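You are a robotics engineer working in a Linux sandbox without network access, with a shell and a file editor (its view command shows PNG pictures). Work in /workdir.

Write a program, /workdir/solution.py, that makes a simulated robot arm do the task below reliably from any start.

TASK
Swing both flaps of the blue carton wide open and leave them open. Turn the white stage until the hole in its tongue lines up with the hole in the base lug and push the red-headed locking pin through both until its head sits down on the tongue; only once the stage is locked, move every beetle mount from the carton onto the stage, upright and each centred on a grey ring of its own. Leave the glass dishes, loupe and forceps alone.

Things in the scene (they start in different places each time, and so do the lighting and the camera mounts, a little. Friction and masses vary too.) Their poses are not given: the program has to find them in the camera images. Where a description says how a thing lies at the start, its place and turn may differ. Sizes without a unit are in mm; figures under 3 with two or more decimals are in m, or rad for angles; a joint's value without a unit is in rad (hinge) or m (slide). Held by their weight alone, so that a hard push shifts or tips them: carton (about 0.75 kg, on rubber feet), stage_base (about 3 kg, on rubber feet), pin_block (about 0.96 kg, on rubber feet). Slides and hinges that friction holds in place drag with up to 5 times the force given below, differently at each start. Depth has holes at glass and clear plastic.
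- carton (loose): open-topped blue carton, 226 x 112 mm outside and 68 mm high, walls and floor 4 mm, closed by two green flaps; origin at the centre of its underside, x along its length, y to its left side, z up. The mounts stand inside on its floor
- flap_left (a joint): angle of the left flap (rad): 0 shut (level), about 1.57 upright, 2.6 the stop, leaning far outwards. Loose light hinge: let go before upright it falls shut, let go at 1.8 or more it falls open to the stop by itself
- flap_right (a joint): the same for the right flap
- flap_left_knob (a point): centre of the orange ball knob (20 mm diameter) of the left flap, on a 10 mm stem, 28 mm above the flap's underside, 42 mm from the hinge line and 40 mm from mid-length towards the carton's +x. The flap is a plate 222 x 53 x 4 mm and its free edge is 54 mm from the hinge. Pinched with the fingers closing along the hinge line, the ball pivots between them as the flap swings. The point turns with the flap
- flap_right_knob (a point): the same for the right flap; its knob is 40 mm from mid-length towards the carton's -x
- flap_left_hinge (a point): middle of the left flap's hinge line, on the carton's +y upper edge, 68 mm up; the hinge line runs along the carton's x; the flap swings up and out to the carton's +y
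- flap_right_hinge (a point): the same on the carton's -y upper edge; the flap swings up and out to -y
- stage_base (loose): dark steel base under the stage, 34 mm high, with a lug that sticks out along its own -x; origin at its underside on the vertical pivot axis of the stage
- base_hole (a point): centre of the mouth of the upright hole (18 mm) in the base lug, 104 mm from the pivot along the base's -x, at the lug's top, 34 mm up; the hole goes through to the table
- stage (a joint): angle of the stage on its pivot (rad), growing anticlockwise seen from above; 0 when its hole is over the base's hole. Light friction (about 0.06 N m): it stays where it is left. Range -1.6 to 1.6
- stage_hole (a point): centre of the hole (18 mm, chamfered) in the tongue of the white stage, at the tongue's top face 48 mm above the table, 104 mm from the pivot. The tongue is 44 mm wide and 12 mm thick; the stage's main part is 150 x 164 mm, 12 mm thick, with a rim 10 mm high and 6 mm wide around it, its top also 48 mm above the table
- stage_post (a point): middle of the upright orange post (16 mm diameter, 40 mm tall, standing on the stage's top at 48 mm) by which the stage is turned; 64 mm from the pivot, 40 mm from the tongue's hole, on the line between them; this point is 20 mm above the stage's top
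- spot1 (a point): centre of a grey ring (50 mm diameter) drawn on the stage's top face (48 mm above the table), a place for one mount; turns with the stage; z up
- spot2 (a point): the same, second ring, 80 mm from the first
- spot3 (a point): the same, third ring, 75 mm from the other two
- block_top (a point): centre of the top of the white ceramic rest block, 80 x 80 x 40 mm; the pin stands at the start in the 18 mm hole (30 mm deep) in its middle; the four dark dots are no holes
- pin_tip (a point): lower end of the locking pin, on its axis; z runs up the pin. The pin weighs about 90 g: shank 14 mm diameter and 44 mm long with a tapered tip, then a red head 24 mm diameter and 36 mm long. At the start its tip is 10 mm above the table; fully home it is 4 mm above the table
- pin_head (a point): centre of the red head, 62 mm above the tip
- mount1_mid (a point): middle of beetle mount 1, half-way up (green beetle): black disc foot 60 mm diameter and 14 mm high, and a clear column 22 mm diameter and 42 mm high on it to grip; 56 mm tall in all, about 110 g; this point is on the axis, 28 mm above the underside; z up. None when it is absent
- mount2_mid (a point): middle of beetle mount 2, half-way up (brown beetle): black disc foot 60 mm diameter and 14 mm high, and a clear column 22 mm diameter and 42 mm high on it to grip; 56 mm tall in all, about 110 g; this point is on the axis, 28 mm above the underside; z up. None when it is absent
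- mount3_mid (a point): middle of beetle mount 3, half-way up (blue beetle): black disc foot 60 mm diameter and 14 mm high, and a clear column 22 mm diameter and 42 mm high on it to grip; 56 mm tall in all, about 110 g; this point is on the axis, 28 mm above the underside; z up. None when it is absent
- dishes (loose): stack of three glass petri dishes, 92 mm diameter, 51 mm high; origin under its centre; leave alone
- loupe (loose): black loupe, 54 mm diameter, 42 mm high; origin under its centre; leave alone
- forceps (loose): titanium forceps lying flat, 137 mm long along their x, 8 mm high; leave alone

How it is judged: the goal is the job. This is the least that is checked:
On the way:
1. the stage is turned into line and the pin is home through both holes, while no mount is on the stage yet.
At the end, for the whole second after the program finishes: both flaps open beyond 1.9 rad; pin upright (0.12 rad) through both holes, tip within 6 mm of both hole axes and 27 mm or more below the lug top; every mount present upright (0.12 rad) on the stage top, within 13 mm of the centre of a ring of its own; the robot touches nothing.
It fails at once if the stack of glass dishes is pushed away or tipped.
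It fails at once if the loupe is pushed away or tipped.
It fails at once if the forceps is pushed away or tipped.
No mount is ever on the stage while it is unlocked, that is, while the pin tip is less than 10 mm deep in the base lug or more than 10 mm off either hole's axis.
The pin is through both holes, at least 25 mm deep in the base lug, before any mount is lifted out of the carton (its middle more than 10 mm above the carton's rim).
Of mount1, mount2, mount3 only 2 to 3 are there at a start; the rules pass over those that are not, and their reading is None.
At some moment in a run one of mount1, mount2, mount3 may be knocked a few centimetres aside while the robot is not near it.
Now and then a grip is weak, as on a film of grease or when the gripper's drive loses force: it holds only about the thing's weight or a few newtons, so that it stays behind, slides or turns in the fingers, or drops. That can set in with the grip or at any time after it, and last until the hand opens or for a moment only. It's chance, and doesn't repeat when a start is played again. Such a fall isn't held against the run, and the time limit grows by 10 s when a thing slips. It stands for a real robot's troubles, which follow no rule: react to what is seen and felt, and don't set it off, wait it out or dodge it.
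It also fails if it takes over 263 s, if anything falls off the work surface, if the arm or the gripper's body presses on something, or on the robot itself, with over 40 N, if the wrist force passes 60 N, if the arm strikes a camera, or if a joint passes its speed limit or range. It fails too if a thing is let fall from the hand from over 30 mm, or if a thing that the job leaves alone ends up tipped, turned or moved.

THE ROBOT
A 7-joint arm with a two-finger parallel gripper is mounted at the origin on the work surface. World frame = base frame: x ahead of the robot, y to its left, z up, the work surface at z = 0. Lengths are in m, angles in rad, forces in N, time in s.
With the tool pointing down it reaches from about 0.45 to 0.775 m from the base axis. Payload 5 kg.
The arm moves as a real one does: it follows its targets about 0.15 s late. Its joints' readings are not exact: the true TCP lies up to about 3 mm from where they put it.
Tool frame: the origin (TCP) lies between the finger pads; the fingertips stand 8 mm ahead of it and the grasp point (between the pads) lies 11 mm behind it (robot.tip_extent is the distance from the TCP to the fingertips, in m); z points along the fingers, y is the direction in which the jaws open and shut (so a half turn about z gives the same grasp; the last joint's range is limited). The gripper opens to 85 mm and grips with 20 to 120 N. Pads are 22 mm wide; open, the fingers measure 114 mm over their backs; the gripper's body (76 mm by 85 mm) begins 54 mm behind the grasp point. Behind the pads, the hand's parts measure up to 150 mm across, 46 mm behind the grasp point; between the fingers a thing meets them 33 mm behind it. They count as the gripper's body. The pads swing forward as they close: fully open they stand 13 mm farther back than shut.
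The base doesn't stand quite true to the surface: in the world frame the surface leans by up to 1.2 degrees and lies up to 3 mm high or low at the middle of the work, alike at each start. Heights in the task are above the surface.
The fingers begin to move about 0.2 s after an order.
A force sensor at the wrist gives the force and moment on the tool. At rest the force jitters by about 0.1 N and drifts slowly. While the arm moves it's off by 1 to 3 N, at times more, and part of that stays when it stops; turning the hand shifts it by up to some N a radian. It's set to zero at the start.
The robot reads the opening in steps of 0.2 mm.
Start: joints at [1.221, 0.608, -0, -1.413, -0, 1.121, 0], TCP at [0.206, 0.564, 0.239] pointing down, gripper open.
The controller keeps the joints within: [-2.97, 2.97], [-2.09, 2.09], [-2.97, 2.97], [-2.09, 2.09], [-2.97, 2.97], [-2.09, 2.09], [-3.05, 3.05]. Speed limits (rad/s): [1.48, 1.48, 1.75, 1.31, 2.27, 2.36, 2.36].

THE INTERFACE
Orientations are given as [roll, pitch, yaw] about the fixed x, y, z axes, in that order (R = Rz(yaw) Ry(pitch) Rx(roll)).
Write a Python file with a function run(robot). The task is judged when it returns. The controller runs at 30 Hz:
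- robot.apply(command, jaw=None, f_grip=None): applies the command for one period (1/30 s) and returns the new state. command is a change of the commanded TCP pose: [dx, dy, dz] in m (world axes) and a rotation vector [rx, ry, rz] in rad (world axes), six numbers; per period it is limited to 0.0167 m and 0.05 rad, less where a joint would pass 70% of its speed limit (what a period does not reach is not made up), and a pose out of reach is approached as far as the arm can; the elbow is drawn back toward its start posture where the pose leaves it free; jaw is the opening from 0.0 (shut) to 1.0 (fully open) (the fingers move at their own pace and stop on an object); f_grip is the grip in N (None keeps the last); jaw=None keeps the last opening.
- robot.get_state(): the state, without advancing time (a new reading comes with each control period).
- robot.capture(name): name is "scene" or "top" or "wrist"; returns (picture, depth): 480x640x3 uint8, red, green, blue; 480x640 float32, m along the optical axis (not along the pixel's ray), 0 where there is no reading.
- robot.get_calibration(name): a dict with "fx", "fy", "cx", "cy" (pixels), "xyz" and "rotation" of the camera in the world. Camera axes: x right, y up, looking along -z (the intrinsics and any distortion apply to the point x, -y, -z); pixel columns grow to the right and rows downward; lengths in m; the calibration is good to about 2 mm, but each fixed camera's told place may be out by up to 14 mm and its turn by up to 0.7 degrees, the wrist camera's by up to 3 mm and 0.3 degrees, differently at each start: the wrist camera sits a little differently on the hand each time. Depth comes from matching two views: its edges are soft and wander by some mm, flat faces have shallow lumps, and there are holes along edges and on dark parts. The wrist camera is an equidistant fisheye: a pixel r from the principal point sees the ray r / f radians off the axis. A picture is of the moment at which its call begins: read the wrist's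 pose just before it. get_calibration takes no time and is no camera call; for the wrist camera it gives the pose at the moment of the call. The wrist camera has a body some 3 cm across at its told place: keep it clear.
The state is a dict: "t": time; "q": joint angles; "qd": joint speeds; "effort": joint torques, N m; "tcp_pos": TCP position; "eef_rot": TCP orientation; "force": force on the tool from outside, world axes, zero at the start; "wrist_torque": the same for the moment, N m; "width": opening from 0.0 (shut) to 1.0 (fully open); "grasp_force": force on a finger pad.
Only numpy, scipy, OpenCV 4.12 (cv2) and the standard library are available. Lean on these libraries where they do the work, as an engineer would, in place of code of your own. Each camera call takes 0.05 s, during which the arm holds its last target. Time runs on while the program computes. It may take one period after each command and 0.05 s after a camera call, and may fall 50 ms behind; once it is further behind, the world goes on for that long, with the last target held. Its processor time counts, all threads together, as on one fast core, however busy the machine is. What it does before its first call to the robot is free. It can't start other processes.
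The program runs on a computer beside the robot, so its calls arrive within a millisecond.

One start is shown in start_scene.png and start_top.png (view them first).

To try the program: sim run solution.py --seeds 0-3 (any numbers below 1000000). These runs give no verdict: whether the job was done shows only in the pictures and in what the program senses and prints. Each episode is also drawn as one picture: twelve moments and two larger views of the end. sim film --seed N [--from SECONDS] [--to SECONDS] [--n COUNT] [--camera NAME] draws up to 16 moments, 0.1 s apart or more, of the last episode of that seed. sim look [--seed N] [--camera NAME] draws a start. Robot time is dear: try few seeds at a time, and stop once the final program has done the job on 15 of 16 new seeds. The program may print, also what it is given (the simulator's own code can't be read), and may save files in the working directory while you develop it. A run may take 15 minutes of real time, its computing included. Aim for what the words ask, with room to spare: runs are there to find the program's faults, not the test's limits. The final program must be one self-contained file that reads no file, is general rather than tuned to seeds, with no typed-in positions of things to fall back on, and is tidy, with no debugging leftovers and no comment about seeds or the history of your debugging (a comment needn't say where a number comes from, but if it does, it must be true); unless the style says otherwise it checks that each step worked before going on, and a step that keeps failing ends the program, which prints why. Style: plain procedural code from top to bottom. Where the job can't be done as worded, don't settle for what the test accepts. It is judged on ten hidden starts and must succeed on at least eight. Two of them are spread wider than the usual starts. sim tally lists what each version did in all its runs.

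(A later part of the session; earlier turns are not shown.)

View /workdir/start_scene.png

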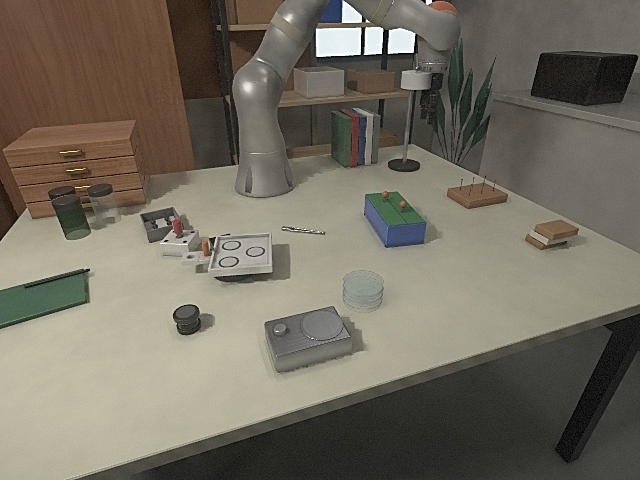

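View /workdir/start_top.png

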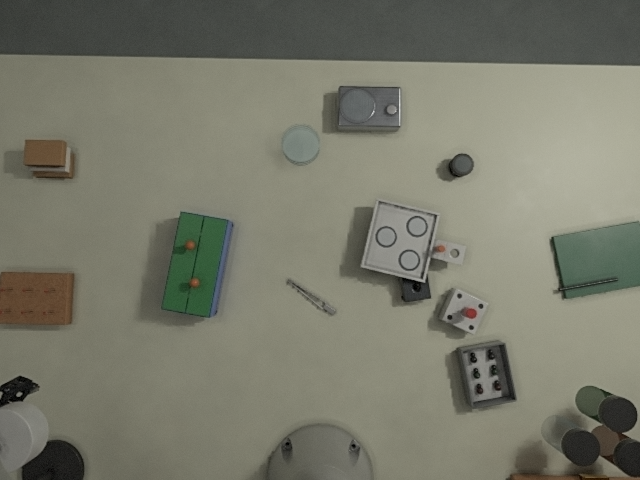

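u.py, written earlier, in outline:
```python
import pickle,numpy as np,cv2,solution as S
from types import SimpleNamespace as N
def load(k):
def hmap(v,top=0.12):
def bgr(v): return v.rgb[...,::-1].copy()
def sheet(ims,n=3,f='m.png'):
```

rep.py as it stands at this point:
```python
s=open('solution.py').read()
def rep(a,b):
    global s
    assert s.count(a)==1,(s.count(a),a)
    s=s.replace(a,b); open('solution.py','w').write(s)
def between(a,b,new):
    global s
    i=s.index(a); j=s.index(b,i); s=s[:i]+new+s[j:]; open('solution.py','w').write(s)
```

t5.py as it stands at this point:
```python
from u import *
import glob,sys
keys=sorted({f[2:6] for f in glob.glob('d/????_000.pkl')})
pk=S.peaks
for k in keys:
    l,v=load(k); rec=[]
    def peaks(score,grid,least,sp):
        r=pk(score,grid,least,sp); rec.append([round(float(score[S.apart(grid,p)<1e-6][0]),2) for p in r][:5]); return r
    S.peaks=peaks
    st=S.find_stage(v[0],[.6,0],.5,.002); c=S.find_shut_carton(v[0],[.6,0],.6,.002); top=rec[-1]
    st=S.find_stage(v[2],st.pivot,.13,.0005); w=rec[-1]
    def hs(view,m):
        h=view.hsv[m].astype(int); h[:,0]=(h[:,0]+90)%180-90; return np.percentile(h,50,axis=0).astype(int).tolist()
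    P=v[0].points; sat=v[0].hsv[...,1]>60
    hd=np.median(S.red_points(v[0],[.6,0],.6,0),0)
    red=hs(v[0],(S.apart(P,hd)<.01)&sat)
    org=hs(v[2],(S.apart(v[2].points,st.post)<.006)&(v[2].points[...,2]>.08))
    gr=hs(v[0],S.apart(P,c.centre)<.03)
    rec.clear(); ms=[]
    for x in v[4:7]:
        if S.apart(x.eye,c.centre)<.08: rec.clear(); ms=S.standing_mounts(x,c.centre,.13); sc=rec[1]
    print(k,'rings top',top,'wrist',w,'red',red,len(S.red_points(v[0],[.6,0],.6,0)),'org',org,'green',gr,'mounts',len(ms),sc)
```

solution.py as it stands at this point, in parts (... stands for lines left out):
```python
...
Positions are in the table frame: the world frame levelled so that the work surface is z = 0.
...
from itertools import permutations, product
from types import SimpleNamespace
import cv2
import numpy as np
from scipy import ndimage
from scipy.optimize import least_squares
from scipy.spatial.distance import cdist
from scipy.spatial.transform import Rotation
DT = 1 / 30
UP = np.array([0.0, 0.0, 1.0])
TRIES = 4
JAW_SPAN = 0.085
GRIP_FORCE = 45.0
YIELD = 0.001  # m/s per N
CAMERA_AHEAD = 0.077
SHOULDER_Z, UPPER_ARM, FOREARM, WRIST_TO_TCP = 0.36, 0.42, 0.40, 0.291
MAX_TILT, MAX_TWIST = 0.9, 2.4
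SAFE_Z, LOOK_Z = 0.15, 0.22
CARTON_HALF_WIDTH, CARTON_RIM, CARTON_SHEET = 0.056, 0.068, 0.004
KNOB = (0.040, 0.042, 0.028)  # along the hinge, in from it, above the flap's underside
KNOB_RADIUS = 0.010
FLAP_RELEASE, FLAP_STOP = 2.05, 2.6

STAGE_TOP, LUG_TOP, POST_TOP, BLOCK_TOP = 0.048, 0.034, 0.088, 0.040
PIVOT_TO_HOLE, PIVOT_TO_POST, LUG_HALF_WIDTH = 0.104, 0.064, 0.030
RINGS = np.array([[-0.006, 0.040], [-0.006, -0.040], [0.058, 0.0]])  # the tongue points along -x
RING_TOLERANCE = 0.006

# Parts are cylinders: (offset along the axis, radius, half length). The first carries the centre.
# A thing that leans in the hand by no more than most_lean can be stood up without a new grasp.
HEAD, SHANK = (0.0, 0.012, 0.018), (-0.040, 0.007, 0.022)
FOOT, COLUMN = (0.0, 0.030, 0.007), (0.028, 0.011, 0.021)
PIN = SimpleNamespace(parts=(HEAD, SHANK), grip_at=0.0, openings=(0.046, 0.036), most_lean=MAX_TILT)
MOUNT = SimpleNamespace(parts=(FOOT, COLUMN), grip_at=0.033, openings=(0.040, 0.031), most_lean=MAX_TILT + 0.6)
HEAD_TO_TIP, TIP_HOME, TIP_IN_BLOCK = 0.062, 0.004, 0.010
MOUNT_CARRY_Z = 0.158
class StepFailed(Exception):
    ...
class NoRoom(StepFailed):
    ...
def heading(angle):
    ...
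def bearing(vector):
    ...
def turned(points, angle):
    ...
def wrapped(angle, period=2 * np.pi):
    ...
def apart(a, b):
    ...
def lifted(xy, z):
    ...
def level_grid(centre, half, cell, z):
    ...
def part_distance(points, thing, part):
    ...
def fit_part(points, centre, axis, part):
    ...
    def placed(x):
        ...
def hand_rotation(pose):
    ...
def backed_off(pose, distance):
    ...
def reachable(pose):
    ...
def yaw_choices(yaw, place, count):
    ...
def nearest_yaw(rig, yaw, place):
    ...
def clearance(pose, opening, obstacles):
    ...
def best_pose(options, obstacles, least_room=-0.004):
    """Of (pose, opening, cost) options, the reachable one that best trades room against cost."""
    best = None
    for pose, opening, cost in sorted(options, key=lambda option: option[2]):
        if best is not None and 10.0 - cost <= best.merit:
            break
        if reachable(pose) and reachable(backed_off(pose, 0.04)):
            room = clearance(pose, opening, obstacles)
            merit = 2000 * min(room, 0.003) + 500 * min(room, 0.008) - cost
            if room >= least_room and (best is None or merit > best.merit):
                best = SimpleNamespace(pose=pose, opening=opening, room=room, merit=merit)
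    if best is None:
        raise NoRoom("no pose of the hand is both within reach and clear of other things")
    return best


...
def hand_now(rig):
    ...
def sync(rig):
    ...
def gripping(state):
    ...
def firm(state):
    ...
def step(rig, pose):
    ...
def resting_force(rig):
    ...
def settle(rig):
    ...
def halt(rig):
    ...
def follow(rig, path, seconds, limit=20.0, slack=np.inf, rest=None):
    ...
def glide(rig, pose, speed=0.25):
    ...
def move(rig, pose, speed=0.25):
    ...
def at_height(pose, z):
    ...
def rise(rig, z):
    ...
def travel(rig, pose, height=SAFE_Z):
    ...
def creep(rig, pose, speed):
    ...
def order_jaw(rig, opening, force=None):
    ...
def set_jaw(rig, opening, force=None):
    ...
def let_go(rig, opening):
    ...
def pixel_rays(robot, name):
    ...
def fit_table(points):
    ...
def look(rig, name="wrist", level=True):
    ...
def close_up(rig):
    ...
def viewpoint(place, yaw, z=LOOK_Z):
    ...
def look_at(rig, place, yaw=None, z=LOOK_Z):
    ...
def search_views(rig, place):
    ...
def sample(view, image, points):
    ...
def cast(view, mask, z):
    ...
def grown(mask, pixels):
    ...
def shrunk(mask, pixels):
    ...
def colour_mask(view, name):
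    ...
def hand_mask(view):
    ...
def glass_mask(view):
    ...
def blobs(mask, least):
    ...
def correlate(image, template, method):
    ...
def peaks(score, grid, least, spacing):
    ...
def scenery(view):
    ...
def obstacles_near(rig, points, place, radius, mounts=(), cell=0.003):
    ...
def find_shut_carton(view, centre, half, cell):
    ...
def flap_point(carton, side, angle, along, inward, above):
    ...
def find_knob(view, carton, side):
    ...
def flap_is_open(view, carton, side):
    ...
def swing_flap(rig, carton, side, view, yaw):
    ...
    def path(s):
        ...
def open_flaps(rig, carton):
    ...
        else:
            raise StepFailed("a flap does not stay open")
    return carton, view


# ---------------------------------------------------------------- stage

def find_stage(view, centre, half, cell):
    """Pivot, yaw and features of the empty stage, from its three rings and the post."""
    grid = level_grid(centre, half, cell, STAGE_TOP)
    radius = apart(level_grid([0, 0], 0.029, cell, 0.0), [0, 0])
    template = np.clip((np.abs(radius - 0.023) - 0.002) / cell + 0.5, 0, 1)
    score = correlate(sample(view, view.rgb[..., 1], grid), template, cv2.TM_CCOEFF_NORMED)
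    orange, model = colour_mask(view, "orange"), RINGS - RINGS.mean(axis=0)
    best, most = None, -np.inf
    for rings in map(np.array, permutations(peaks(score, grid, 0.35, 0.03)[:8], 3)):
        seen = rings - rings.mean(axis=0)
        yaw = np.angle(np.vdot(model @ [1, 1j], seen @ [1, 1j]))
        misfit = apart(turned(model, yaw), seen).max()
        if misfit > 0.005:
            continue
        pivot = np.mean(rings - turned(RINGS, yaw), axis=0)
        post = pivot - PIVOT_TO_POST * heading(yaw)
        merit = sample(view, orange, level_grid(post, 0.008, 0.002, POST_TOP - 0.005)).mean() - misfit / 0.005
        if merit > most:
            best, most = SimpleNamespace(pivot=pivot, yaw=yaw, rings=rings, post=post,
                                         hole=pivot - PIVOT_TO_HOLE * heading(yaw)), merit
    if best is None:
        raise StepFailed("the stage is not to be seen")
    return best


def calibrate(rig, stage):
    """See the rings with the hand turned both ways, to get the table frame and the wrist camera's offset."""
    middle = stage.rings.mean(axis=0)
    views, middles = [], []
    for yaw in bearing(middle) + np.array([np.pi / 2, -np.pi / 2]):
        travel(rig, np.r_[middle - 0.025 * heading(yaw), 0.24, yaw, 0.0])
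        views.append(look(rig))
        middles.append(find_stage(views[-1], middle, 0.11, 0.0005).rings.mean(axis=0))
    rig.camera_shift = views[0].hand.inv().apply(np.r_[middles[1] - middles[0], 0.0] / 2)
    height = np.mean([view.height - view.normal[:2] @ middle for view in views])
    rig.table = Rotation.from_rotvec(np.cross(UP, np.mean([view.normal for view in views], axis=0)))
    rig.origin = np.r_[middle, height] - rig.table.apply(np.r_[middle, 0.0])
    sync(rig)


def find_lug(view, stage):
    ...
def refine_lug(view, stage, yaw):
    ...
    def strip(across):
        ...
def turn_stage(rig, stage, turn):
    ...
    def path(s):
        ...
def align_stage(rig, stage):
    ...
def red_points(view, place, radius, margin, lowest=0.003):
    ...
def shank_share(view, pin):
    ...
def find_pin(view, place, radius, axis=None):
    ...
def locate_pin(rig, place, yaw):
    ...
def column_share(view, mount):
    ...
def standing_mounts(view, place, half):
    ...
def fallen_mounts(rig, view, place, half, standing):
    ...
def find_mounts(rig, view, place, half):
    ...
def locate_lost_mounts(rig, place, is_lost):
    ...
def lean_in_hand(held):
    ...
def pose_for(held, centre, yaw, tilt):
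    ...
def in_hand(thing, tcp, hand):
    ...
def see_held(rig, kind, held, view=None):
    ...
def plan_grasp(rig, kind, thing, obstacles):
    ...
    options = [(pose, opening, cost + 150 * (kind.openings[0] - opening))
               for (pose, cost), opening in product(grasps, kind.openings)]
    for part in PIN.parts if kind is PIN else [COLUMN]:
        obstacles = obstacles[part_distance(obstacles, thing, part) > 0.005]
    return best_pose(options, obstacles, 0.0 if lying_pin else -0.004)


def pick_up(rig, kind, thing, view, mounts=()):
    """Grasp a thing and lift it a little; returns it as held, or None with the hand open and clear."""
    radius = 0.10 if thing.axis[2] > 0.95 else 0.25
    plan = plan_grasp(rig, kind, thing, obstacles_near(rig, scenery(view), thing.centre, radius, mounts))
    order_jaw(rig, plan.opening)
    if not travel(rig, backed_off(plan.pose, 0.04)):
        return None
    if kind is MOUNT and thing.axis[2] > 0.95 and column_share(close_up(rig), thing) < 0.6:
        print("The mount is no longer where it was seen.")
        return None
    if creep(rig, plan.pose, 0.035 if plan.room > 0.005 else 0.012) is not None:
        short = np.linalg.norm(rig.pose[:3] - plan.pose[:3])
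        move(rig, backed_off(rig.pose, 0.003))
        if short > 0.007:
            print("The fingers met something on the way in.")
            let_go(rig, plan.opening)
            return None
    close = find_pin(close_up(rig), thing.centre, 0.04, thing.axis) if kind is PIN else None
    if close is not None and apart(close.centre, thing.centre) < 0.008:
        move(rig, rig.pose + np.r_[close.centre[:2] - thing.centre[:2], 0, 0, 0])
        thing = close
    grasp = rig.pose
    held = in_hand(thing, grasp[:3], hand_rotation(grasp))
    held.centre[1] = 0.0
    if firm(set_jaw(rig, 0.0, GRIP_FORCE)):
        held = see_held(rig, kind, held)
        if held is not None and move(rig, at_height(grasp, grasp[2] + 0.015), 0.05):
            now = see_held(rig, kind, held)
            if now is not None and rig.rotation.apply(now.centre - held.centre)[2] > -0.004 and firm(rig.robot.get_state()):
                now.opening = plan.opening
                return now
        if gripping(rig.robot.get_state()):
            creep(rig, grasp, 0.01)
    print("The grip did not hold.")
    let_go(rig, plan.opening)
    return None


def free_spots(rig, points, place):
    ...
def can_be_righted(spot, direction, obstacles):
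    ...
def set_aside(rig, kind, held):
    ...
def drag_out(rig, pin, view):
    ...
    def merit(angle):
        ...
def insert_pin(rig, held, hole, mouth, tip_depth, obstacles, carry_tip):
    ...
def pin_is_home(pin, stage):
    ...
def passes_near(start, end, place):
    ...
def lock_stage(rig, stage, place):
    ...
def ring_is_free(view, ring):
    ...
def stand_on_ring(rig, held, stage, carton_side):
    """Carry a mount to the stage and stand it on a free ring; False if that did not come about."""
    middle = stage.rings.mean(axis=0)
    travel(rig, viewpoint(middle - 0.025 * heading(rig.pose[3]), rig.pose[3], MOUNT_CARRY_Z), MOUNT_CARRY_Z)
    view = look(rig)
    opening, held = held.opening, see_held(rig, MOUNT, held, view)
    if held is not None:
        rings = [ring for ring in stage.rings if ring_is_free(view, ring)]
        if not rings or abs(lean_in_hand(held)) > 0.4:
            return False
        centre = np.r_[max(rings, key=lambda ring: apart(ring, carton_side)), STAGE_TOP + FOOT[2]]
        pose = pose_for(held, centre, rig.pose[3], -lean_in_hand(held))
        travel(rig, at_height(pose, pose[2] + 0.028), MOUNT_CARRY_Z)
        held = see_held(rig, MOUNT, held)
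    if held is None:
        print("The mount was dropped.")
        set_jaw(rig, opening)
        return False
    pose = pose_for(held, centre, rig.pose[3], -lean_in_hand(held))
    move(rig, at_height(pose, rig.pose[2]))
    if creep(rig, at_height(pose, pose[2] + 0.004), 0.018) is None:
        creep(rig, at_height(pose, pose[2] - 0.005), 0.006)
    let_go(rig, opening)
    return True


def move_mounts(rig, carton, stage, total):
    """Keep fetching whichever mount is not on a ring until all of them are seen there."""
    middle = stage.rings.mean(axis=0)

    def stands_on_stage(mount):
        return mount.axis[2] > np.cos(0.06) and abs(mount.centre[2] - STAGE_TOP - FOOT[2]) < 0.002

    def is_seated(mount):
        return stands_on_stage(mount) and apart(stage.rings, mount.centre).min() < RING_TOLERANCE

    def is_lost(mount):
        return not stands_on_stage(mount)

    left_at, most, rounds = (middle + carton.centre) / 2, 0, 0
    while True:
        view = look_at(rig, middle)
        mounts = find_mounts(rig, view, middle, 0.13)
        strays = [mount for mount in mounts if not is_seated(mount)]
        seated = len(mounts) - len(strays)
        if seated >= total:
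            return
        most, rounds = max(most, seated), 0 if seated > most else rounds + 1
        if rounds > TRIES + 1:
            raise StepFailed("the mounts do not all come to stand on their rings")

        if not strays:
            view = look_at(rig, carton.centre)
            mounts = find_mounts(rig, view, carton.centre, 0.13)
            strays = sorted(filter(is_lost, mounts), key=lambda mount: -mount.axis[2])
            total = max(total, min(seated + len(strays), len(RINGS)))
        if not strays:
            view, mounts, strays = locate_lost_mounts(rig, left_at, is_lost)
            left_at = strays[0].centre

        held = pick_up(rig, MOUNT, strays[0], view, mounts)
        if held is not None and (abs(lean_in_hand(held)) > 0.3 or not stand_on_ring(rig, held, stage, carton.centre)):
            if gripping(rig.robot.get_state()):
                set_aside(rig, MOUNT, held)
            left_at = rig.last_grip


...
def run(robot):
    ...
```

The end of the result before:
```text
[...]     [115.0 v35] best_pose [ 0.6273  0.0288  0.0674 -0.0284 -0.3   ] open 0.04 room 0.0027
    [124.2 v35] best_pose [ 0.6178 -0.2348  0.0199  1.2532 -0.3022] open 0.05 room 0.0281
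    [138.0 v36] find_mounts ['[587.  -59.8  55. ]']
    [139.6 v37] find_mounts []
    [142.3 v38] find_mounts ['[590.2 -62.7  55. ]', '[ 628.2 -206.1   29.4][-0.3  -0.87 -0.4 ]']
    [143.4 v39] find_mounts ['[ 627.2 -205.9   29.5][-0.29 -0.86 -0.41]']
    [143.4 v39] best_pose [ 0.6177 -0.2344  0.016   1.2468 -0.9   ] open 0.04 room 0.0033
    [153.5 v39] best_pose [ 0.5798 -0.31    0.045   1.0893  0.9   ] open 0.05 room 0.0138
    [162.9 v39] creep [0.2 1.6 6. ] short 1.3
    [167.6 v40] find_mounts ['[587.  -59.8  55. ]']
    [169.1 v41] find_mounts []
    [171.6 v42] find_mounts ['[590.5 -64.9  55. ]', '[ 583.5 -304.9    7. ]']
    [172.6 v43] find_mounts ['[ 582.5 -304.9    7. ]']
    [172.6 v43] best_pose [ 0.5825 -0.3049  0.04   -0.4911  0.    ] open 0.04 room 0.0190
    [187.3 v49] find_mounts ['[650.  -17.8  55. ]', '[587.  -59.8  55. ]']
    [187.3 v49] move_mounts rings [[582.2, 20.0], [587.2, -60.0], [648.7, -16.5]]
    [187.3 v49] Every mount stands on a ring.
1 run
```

```bash
cd /workdir; cat > t6.py <<'E'
from u import *
l,v=load('e2d6'); st=S.find_stage(v[20],v[20].eye,.13,.0005); ims=[]
for i in (21,33,39,45,51,88):
    g=S.level_grid(st.pivot,.15,.0005,.052); im=S.sample(v[i],bgr(v[i]),g).copy()
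    for r in list(st.rings)+[st.hole]: p=(r-g[0,0,:2])/.0005; cv2.circle(im,(int(p[1]),int(p[0])),50,(0,255,0))
    ims.append(im[::-1,::-1])
sheet(ims); plot(l,100,116)
E
python3 t6.py
```

View /workdir/m.png

View /workdir/m2.png

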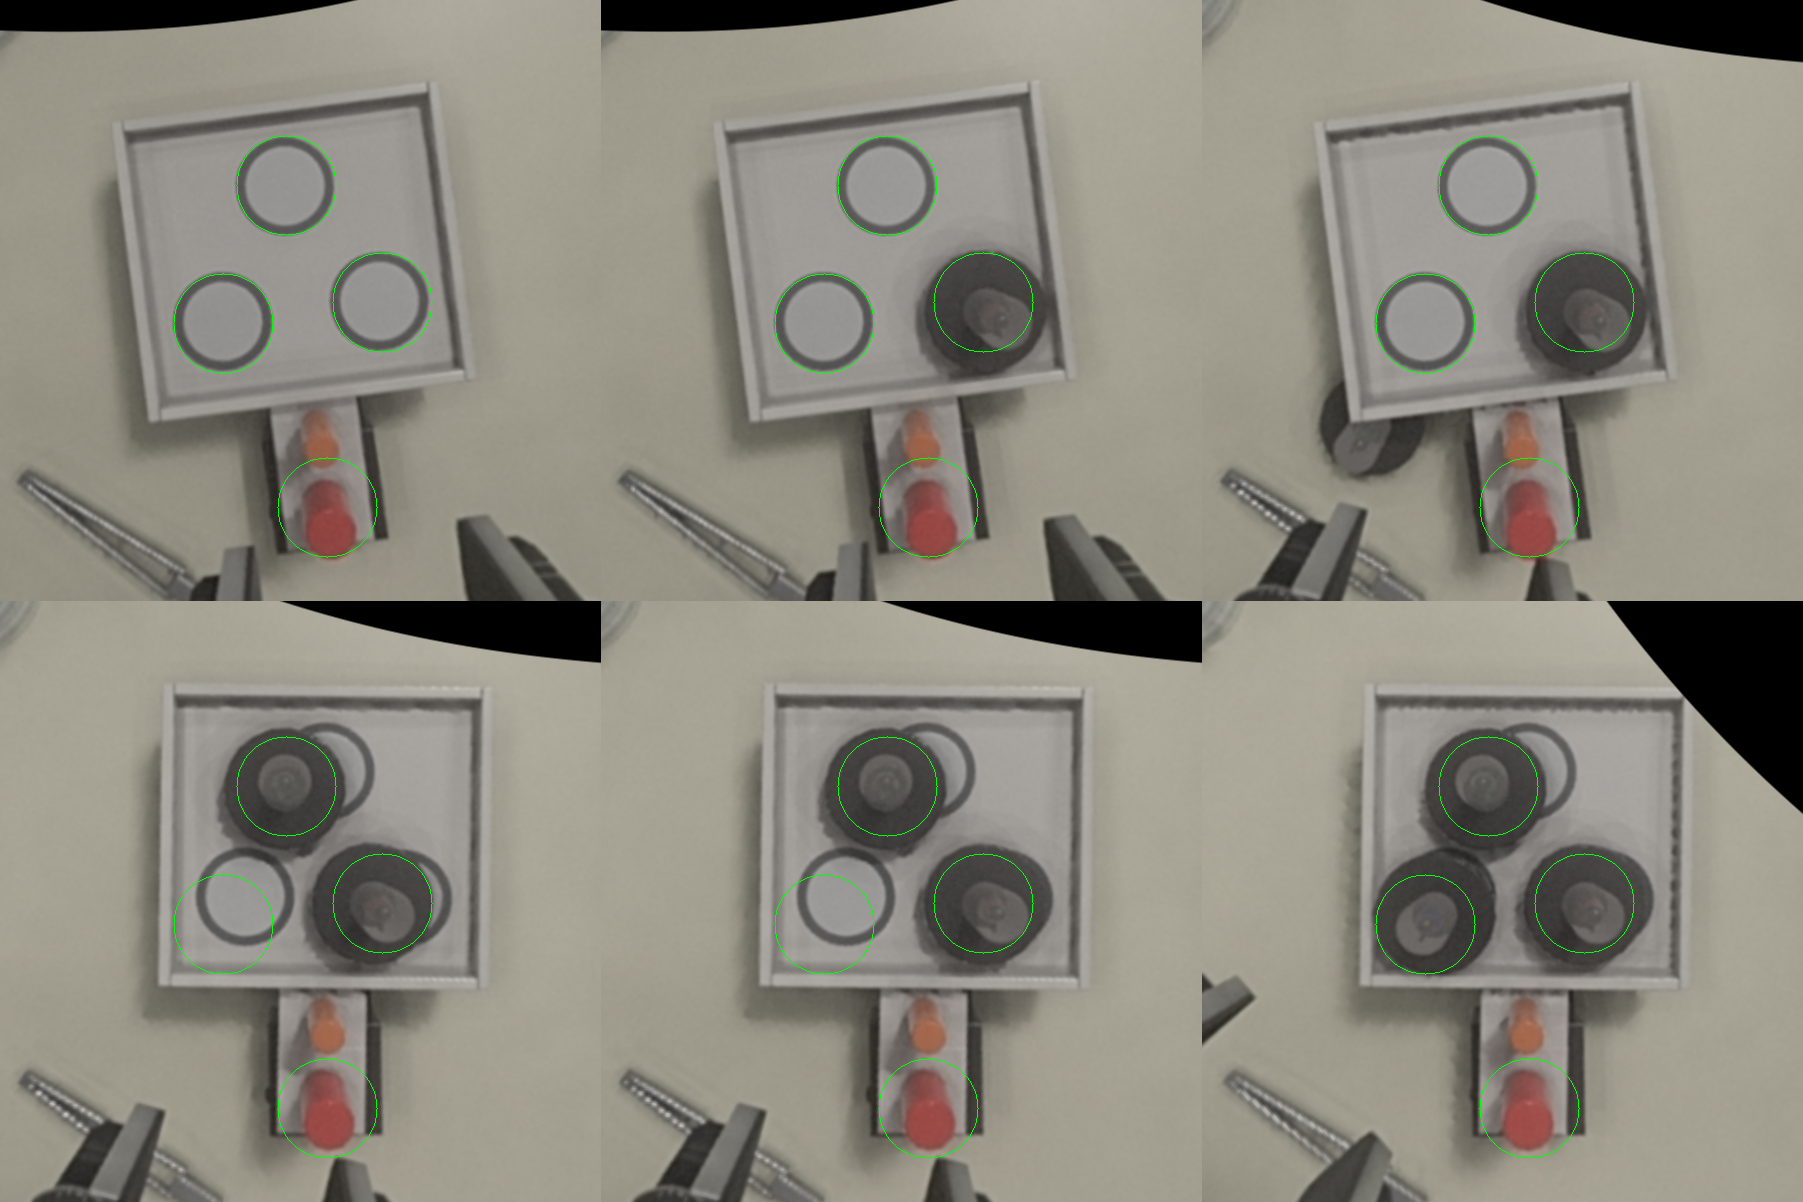

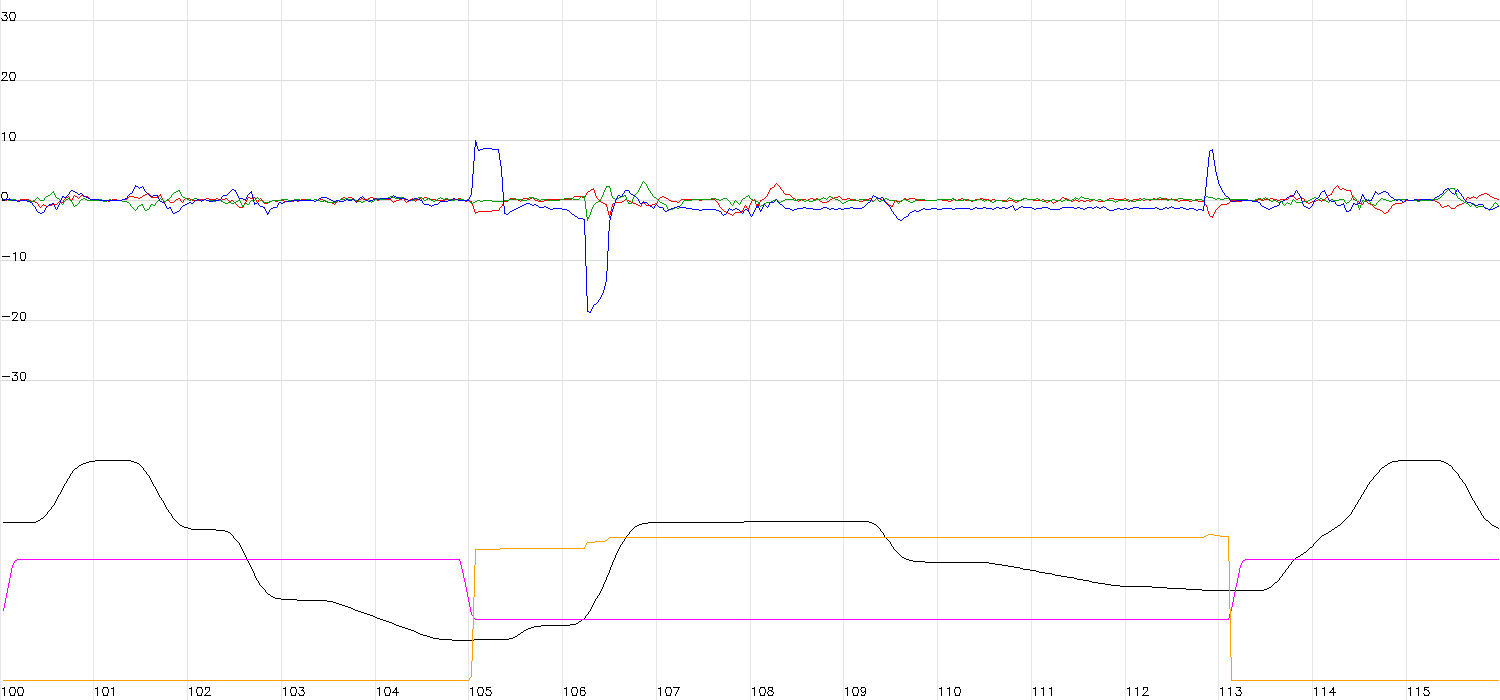

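```bash
cd /workdir; python3 - <<'E'
from rep import *
rep('''RING_TOLERANCE =''','''RIM_TOP, RIM_MIDDLE, RIM_HALF = 0.058, np.array([0.023, 0.0]), np.array([0.072, 0.079])  # along its centre line
RING_TOLERANCE =''')
rep('''def find_stage(''','''def stage_at(pivot, yaw):
    return SimpleNamespace(pivot=pivot, yaw=yaw, rings=pivot + turned(RINGS, yaw),
                           post=pivot - PIVOT_TO_POST * heading(yaw), hole=pivot - PIVOT_TO_HOLE * heading(yaw))


def find_stage(''')
between("        pivot = np.mean(rings - turned","    if best is None:\n        raise StepFailed(\"the stage is not",'''        stage = stage_at(np.mean(rings - turned(RINGS, yaw), axis=0), yaw)
        merit = sample(view, orange, level_grid(stage.post, 0.008, 0.002, POST_TOP - 0.005)).mean() - misfit / 0.005
        if merit > most:
            best, most = stage, merit
''')
rep('''"""Pivot, yaw and features of the empty stage, from its three rings and the post."""''','''"""The empty stage, from its three rings and the post."""''')
rep('''def calibrate(''','''def track_stage(view, stage):
    """The stage as it stands now, from its rim, which stays in sight when mounts cover the rings."""
    points = view.points[np.abs(view.points[..., 2] - RIM_TOP + 0.001) < 0.002]
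    points = points[apart(points, stage.pivot + turned(RIM_MIDDLE, stage.yaw)) < 0.125][::3, :2]

    def off_rim(x):
        local = turned(points - stage.pivot - x[:2] / 1000, -stage.yaw - x[2] / 100) - RIM_MIDDLE
        return 1000 * (np.abs(local) - RIM_HALF).max(axis=1)

    x = np.zeros(3)
    for scale in (10.0, 3.0):
        x = least_squares(off_rim, x, loss="cauchy", f_scale=scale).x
    if np.sum(np.abs(off_rim(x)) < 4) < 300:
        raise StepFailed("the stage's rim is not to be seen")
    if np.abs(x).max() < 2:
        return stage
    return stage_at(stage.pivot + x[:2] / 1000, stage.yaw + x[2] / 100)


def calibrate(''')
rep('''    middle = stage.rings.mean(axis=0)

    def stands_on_stage''','''
    def stands_on_stage''')
rep('''    left_at, most, rounds = (middle + carton.centre) / 2, 0, 0
    while True:
        view = look_at(rig, middle)
        mounts = find_mounts(rig, view, middle, 0.13)
''','''    left_at, most, rounds = (stage.pivot + carton.centre) / 2, 0, 0
    while True:
        view = look_at(rig, stage.rings.mean(axis=0))
        stage = track_stage(view, stage)
        mounts = find_mounts(rig, view, stage.rings.mean(axis=0), 0.13)
''')
rep('''    plan = plan_grasp(rig, kind, thing, obstacles_near(rig, scenery(view), thing.centre, radius, mounts))
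''','''    obstacles = obstacles_near(rig, scenery(view), thing.centre, radius, mounts)
    plan = plan_grasp(rig, kind, thing, obstacles)
''')
rep('''                now.opening = plan.opening
''','''                if kind is MOUNT and thing.axis[2] > 0.95:
                    slide_clear(rig, thing, obstacles)
                now.opening = plan.opening
''')
rep('''def pick_up(''','''def slide_clear(rig, mount, obstacles):
    """Move a held mount sideways if its foot lies under something, such as the stage or a flap."""
    higher = obstacles[(obstacles[:, 2] > mount.centre[2] + 0.025) & (part_distance(obstacles, mount, COLUMN) > 0.003)]
    if np.sum(apart(higher, mount.centre) < FOOT[1] - 0.005) < 8:
        return
    shifts = level_grid([0, 0], 0.03, 0.003, 0.0).reshape(-1, 3)
    covering = (cdist(mount.centre[:2] + shifts[:, :2], higher[:, :2]) < FOOT[1] + 0.004).sum(axis=1)
    shift = shifts[np.argmin(covering + 200 * np.linalg.norm(shifts, axis=1))]
    creep(rig, rig.pose + np.r_[shift, 0, 0], 0.015)


def pick_up(''')
E
cat > t7.py <<'E'
from u import *
import glob
ls=S.least_squares; last={}
def f(*a,**k): r=ls(*a,**k); last['r']=r; return r
S.least_squares=f
for k in sorted({f[2:6] for f in glob.glob('d/????_000.pkl')}):
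    l,v=load(k)
    idx=[i for i,x in enumerate(v) if x.name=='wrist' and x.normal is not None and abs(x.tcp[2]-.22)<.01]
    try: st=S.find_stage(v[8],v[8].eye,.13,.0005)
    except Exception: continue
    out=[]
    for i in idx:
        if i>=8 and S.apart(v[i].eye,st.rings.mean(0))<.04:
            S.track_stage(v[i],st); r=last['r']; out.append((S.turned(r.x[:2],-st.yaw).round(1).tolist(),round(r.x[2],1),int((abs(r.fun)<4).sum())))
    print(k,str(out[:6]).replace('np.float64',''))
l,v=load('e2d6'); st=S.find_stage(v[20],v[20].eye,.13,.0005); print(S.track_stage(v[45],st).rings)
print(S.level_grid(st.pivot,.15,.0005,.052)[-1,-1,:2]-np.array([[772-601,325],[897-601,244],[897-601,403]])*.0005)
rig=N(glass=np.zeros((0,3)),pose=np.zeros(5)); S.creep=lambda r,p,s:print('slide',p)
for i in (22,27,39,45,34):
  ms=S.standing_mounts(v[i],v[i].eye,.15)
  for m in ms: print(i,m.centre); S.slide_clear(rig,m,S.obstacles_near(rig,S.scenery(v[i]),m.centre,.1,ms))
E
python3 t7.py
```

```text
0ff6 [([1.8, 0.1], (0.1), 1378)]
1d91 [([1.9, -0.1], (0.5), 1373), ([1.8, -0.1], (0.2), 1385), ([1.8, 0.2], (0.2), 1342), ([1.6, -0.0], (0.1), 1374), ([1.7, -0.1], (0.3), 1356), ([1.5, 0.1], (-0.0), 1357)]
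25a3 [([1.9, 0.0], (-0.2), 1398)]
25d7 [([1.8, 0.0], (-0.2), 1341), ([1.9, -0.1], (0.0), 1325), ([1.8, 0.2], (0.1), 1314), ([1.8, 0.2], (0.0), 1342), ([1.5, 0.4], (0.2), 1344), ([1.5, 0.3], (-0.0), 1344)]
2fe9 [([2.1, 0.2], (0.0), 1356), ([1.9, 0.1], (0.1), 1362), ([1.8, 0.3], (-0.0), 1354), ([1.9, 0.4], (-0.1), 1363), ([1.7, 0.4], (-0.1), 1339), ([1.4, 0.3], (0.0), 1320)]
4dec [([2.0, -0.3], (0.5), 1290), ([2.0, -0.4], (0.4), 1323), ([2.1, 0.2], (0.4), 1278), ([2.1, -0.0], (0.6), 1298), ([2.2, 0.1], (0.5), 1283), ([2.3, 0.3], (0.0), 1268)]
5e72 [([2.0, 0.2], (0.1), 1329), ([-10.0, -34.6], (52.6), 490), ([-9.8, -34.7], (52.9), 500), ([-9.9, -33.9], (52.5), 495), ([-2.9, -35.9], (41.4), 696), ([-8.5, -33.1], (52.9), 493)]
650d [([2.0, 0.0], (-0.0), 1354), ([1.9, -0.2], (0.0), 1379), ([1.9, 0.2], (0.0), 1433), ([2.5, 0.6], (-0.1), 1310), ([2.1, 0.2], (-0.2), 1337)]
7cea [([1.9, -0.0], (0.0), 1362), ([1.9, 0.1], (-0.5), 1367), ([2.0, 0.1], (-0.4), 1360), ([2.0, 0.2], (-0.8), 1360), ([1.9, 0.3], (-0.7), 1366), ([1.8, 0.1], (0.2), 1173)]
a2bf [([1.8, -0.0], (0.4), 1339), ([1.8, -0.1], (0.1), 1328), ([1.8, 0.2], (0.1), 1317), ([2.0, 0.3], (0.1), 1349), ([1.9, -0.0], (0.2), 1371), ([2.0, 0.3], (-0.0), 1328)]
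a320 [([1.7, 0.1], (0.3), 1378), ([1.8, -0.0], (0.1), 1389), ([1.8, 0.3], (0.2), 1385), ([1.2, 0.3], (0.5), 1388), ([1.4, 0.3], (0.4), 1379), ([1.3, 0.1], (0.1), 1353)]
c658 [([1.7, -0.0], (-0.2), 1355), ([1.5, -1.2], (-74.6), 1343), ([1.3, -1.3], (-74.5), 1353), ([1.5, -1.1], (-74.4), 1323)]
d594 [([1.8, 0.0], (0.1), 1334), ([1.7, -0.0], (-0.1), 1318), ([2.0, 0.1], (0.2), 1341), ([2.0, 0.1], (0.1), 1314), ([1.3, 0.4], (0.3), 1272), ([1.2, 0.4], (-0.2), 1266)]
da81 [([1.8, 0.3], (0.1), 1302), ([1.9, 0.2], (0.1), 1313), ([2.1, 0.5], (-0.1), 1291), ([2.3, 0.4], (-0.1), 1328), ([2.2, 0.5], (0.1), 1315), ([2.2, 0.5], (0.0), 1286)]
e2d6 [([1.9, -0.1], (-0.1), 1332), ([1.8, -0.3], (-0.1), 1345), ([1.8, 0.0], (0.1), 1321), ([1.8, 0.1], (-0.1), 1313), ([2.0, 0.0], (-0.1), 1331), ([1.8, 0.0], (-0.2), 1287)]
e934 [([1.8, -0.1], (-0.1), 1345), ([1.7, -0.1], (-0.0), 1341), ([1.5, 0.2], (-0.0), 1312), ([1.5, 0.4], (-0.2), 1318), ([1.4, 0.5], (-0.2), 1310), ([1.5, 0.5], (-0.1), 1316)]
ebdc [([1.9, 0.3], (-0.4), 1333), ([1.7, 0.1], (-0.4), 1348), ([1.8, 0.3], (-0.2), 1328), ([1.4, 0.4], (-0.0), 1347), ([1.6, 0.4], (-0.1), 1305)]
[[ 0.5805 -0.0467]
 [ 0.5796 -0.1267]
 [ 0.644  -0.0874]]
[[ 0.6412 -0.0871]
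 [ 0.5787 -0.0466]
 [ 0.5787 -0.1261]]
22 [0.3818 0.2893 0.011 ]
22 [0.4488 0.3163 0.011 ]
22 [0.4858 0.3633 0.011 ]
27 [0.4922 0.0353 0.007 ]
39 [ 0.5731 -0.1141  0.055 ]
39 [ 0.5041 -0.0021  0.007 ]
slide [-0.018  0.     0.     0.     0.   ]
45 [ 0.6322 -0.0671  0.055 ]
45 [ 0.5772 -0.1091  0.055 ]
34 [0.3827 0.2903 0.011 ]
34 [0.4857 0.3633 0.011 ]
```

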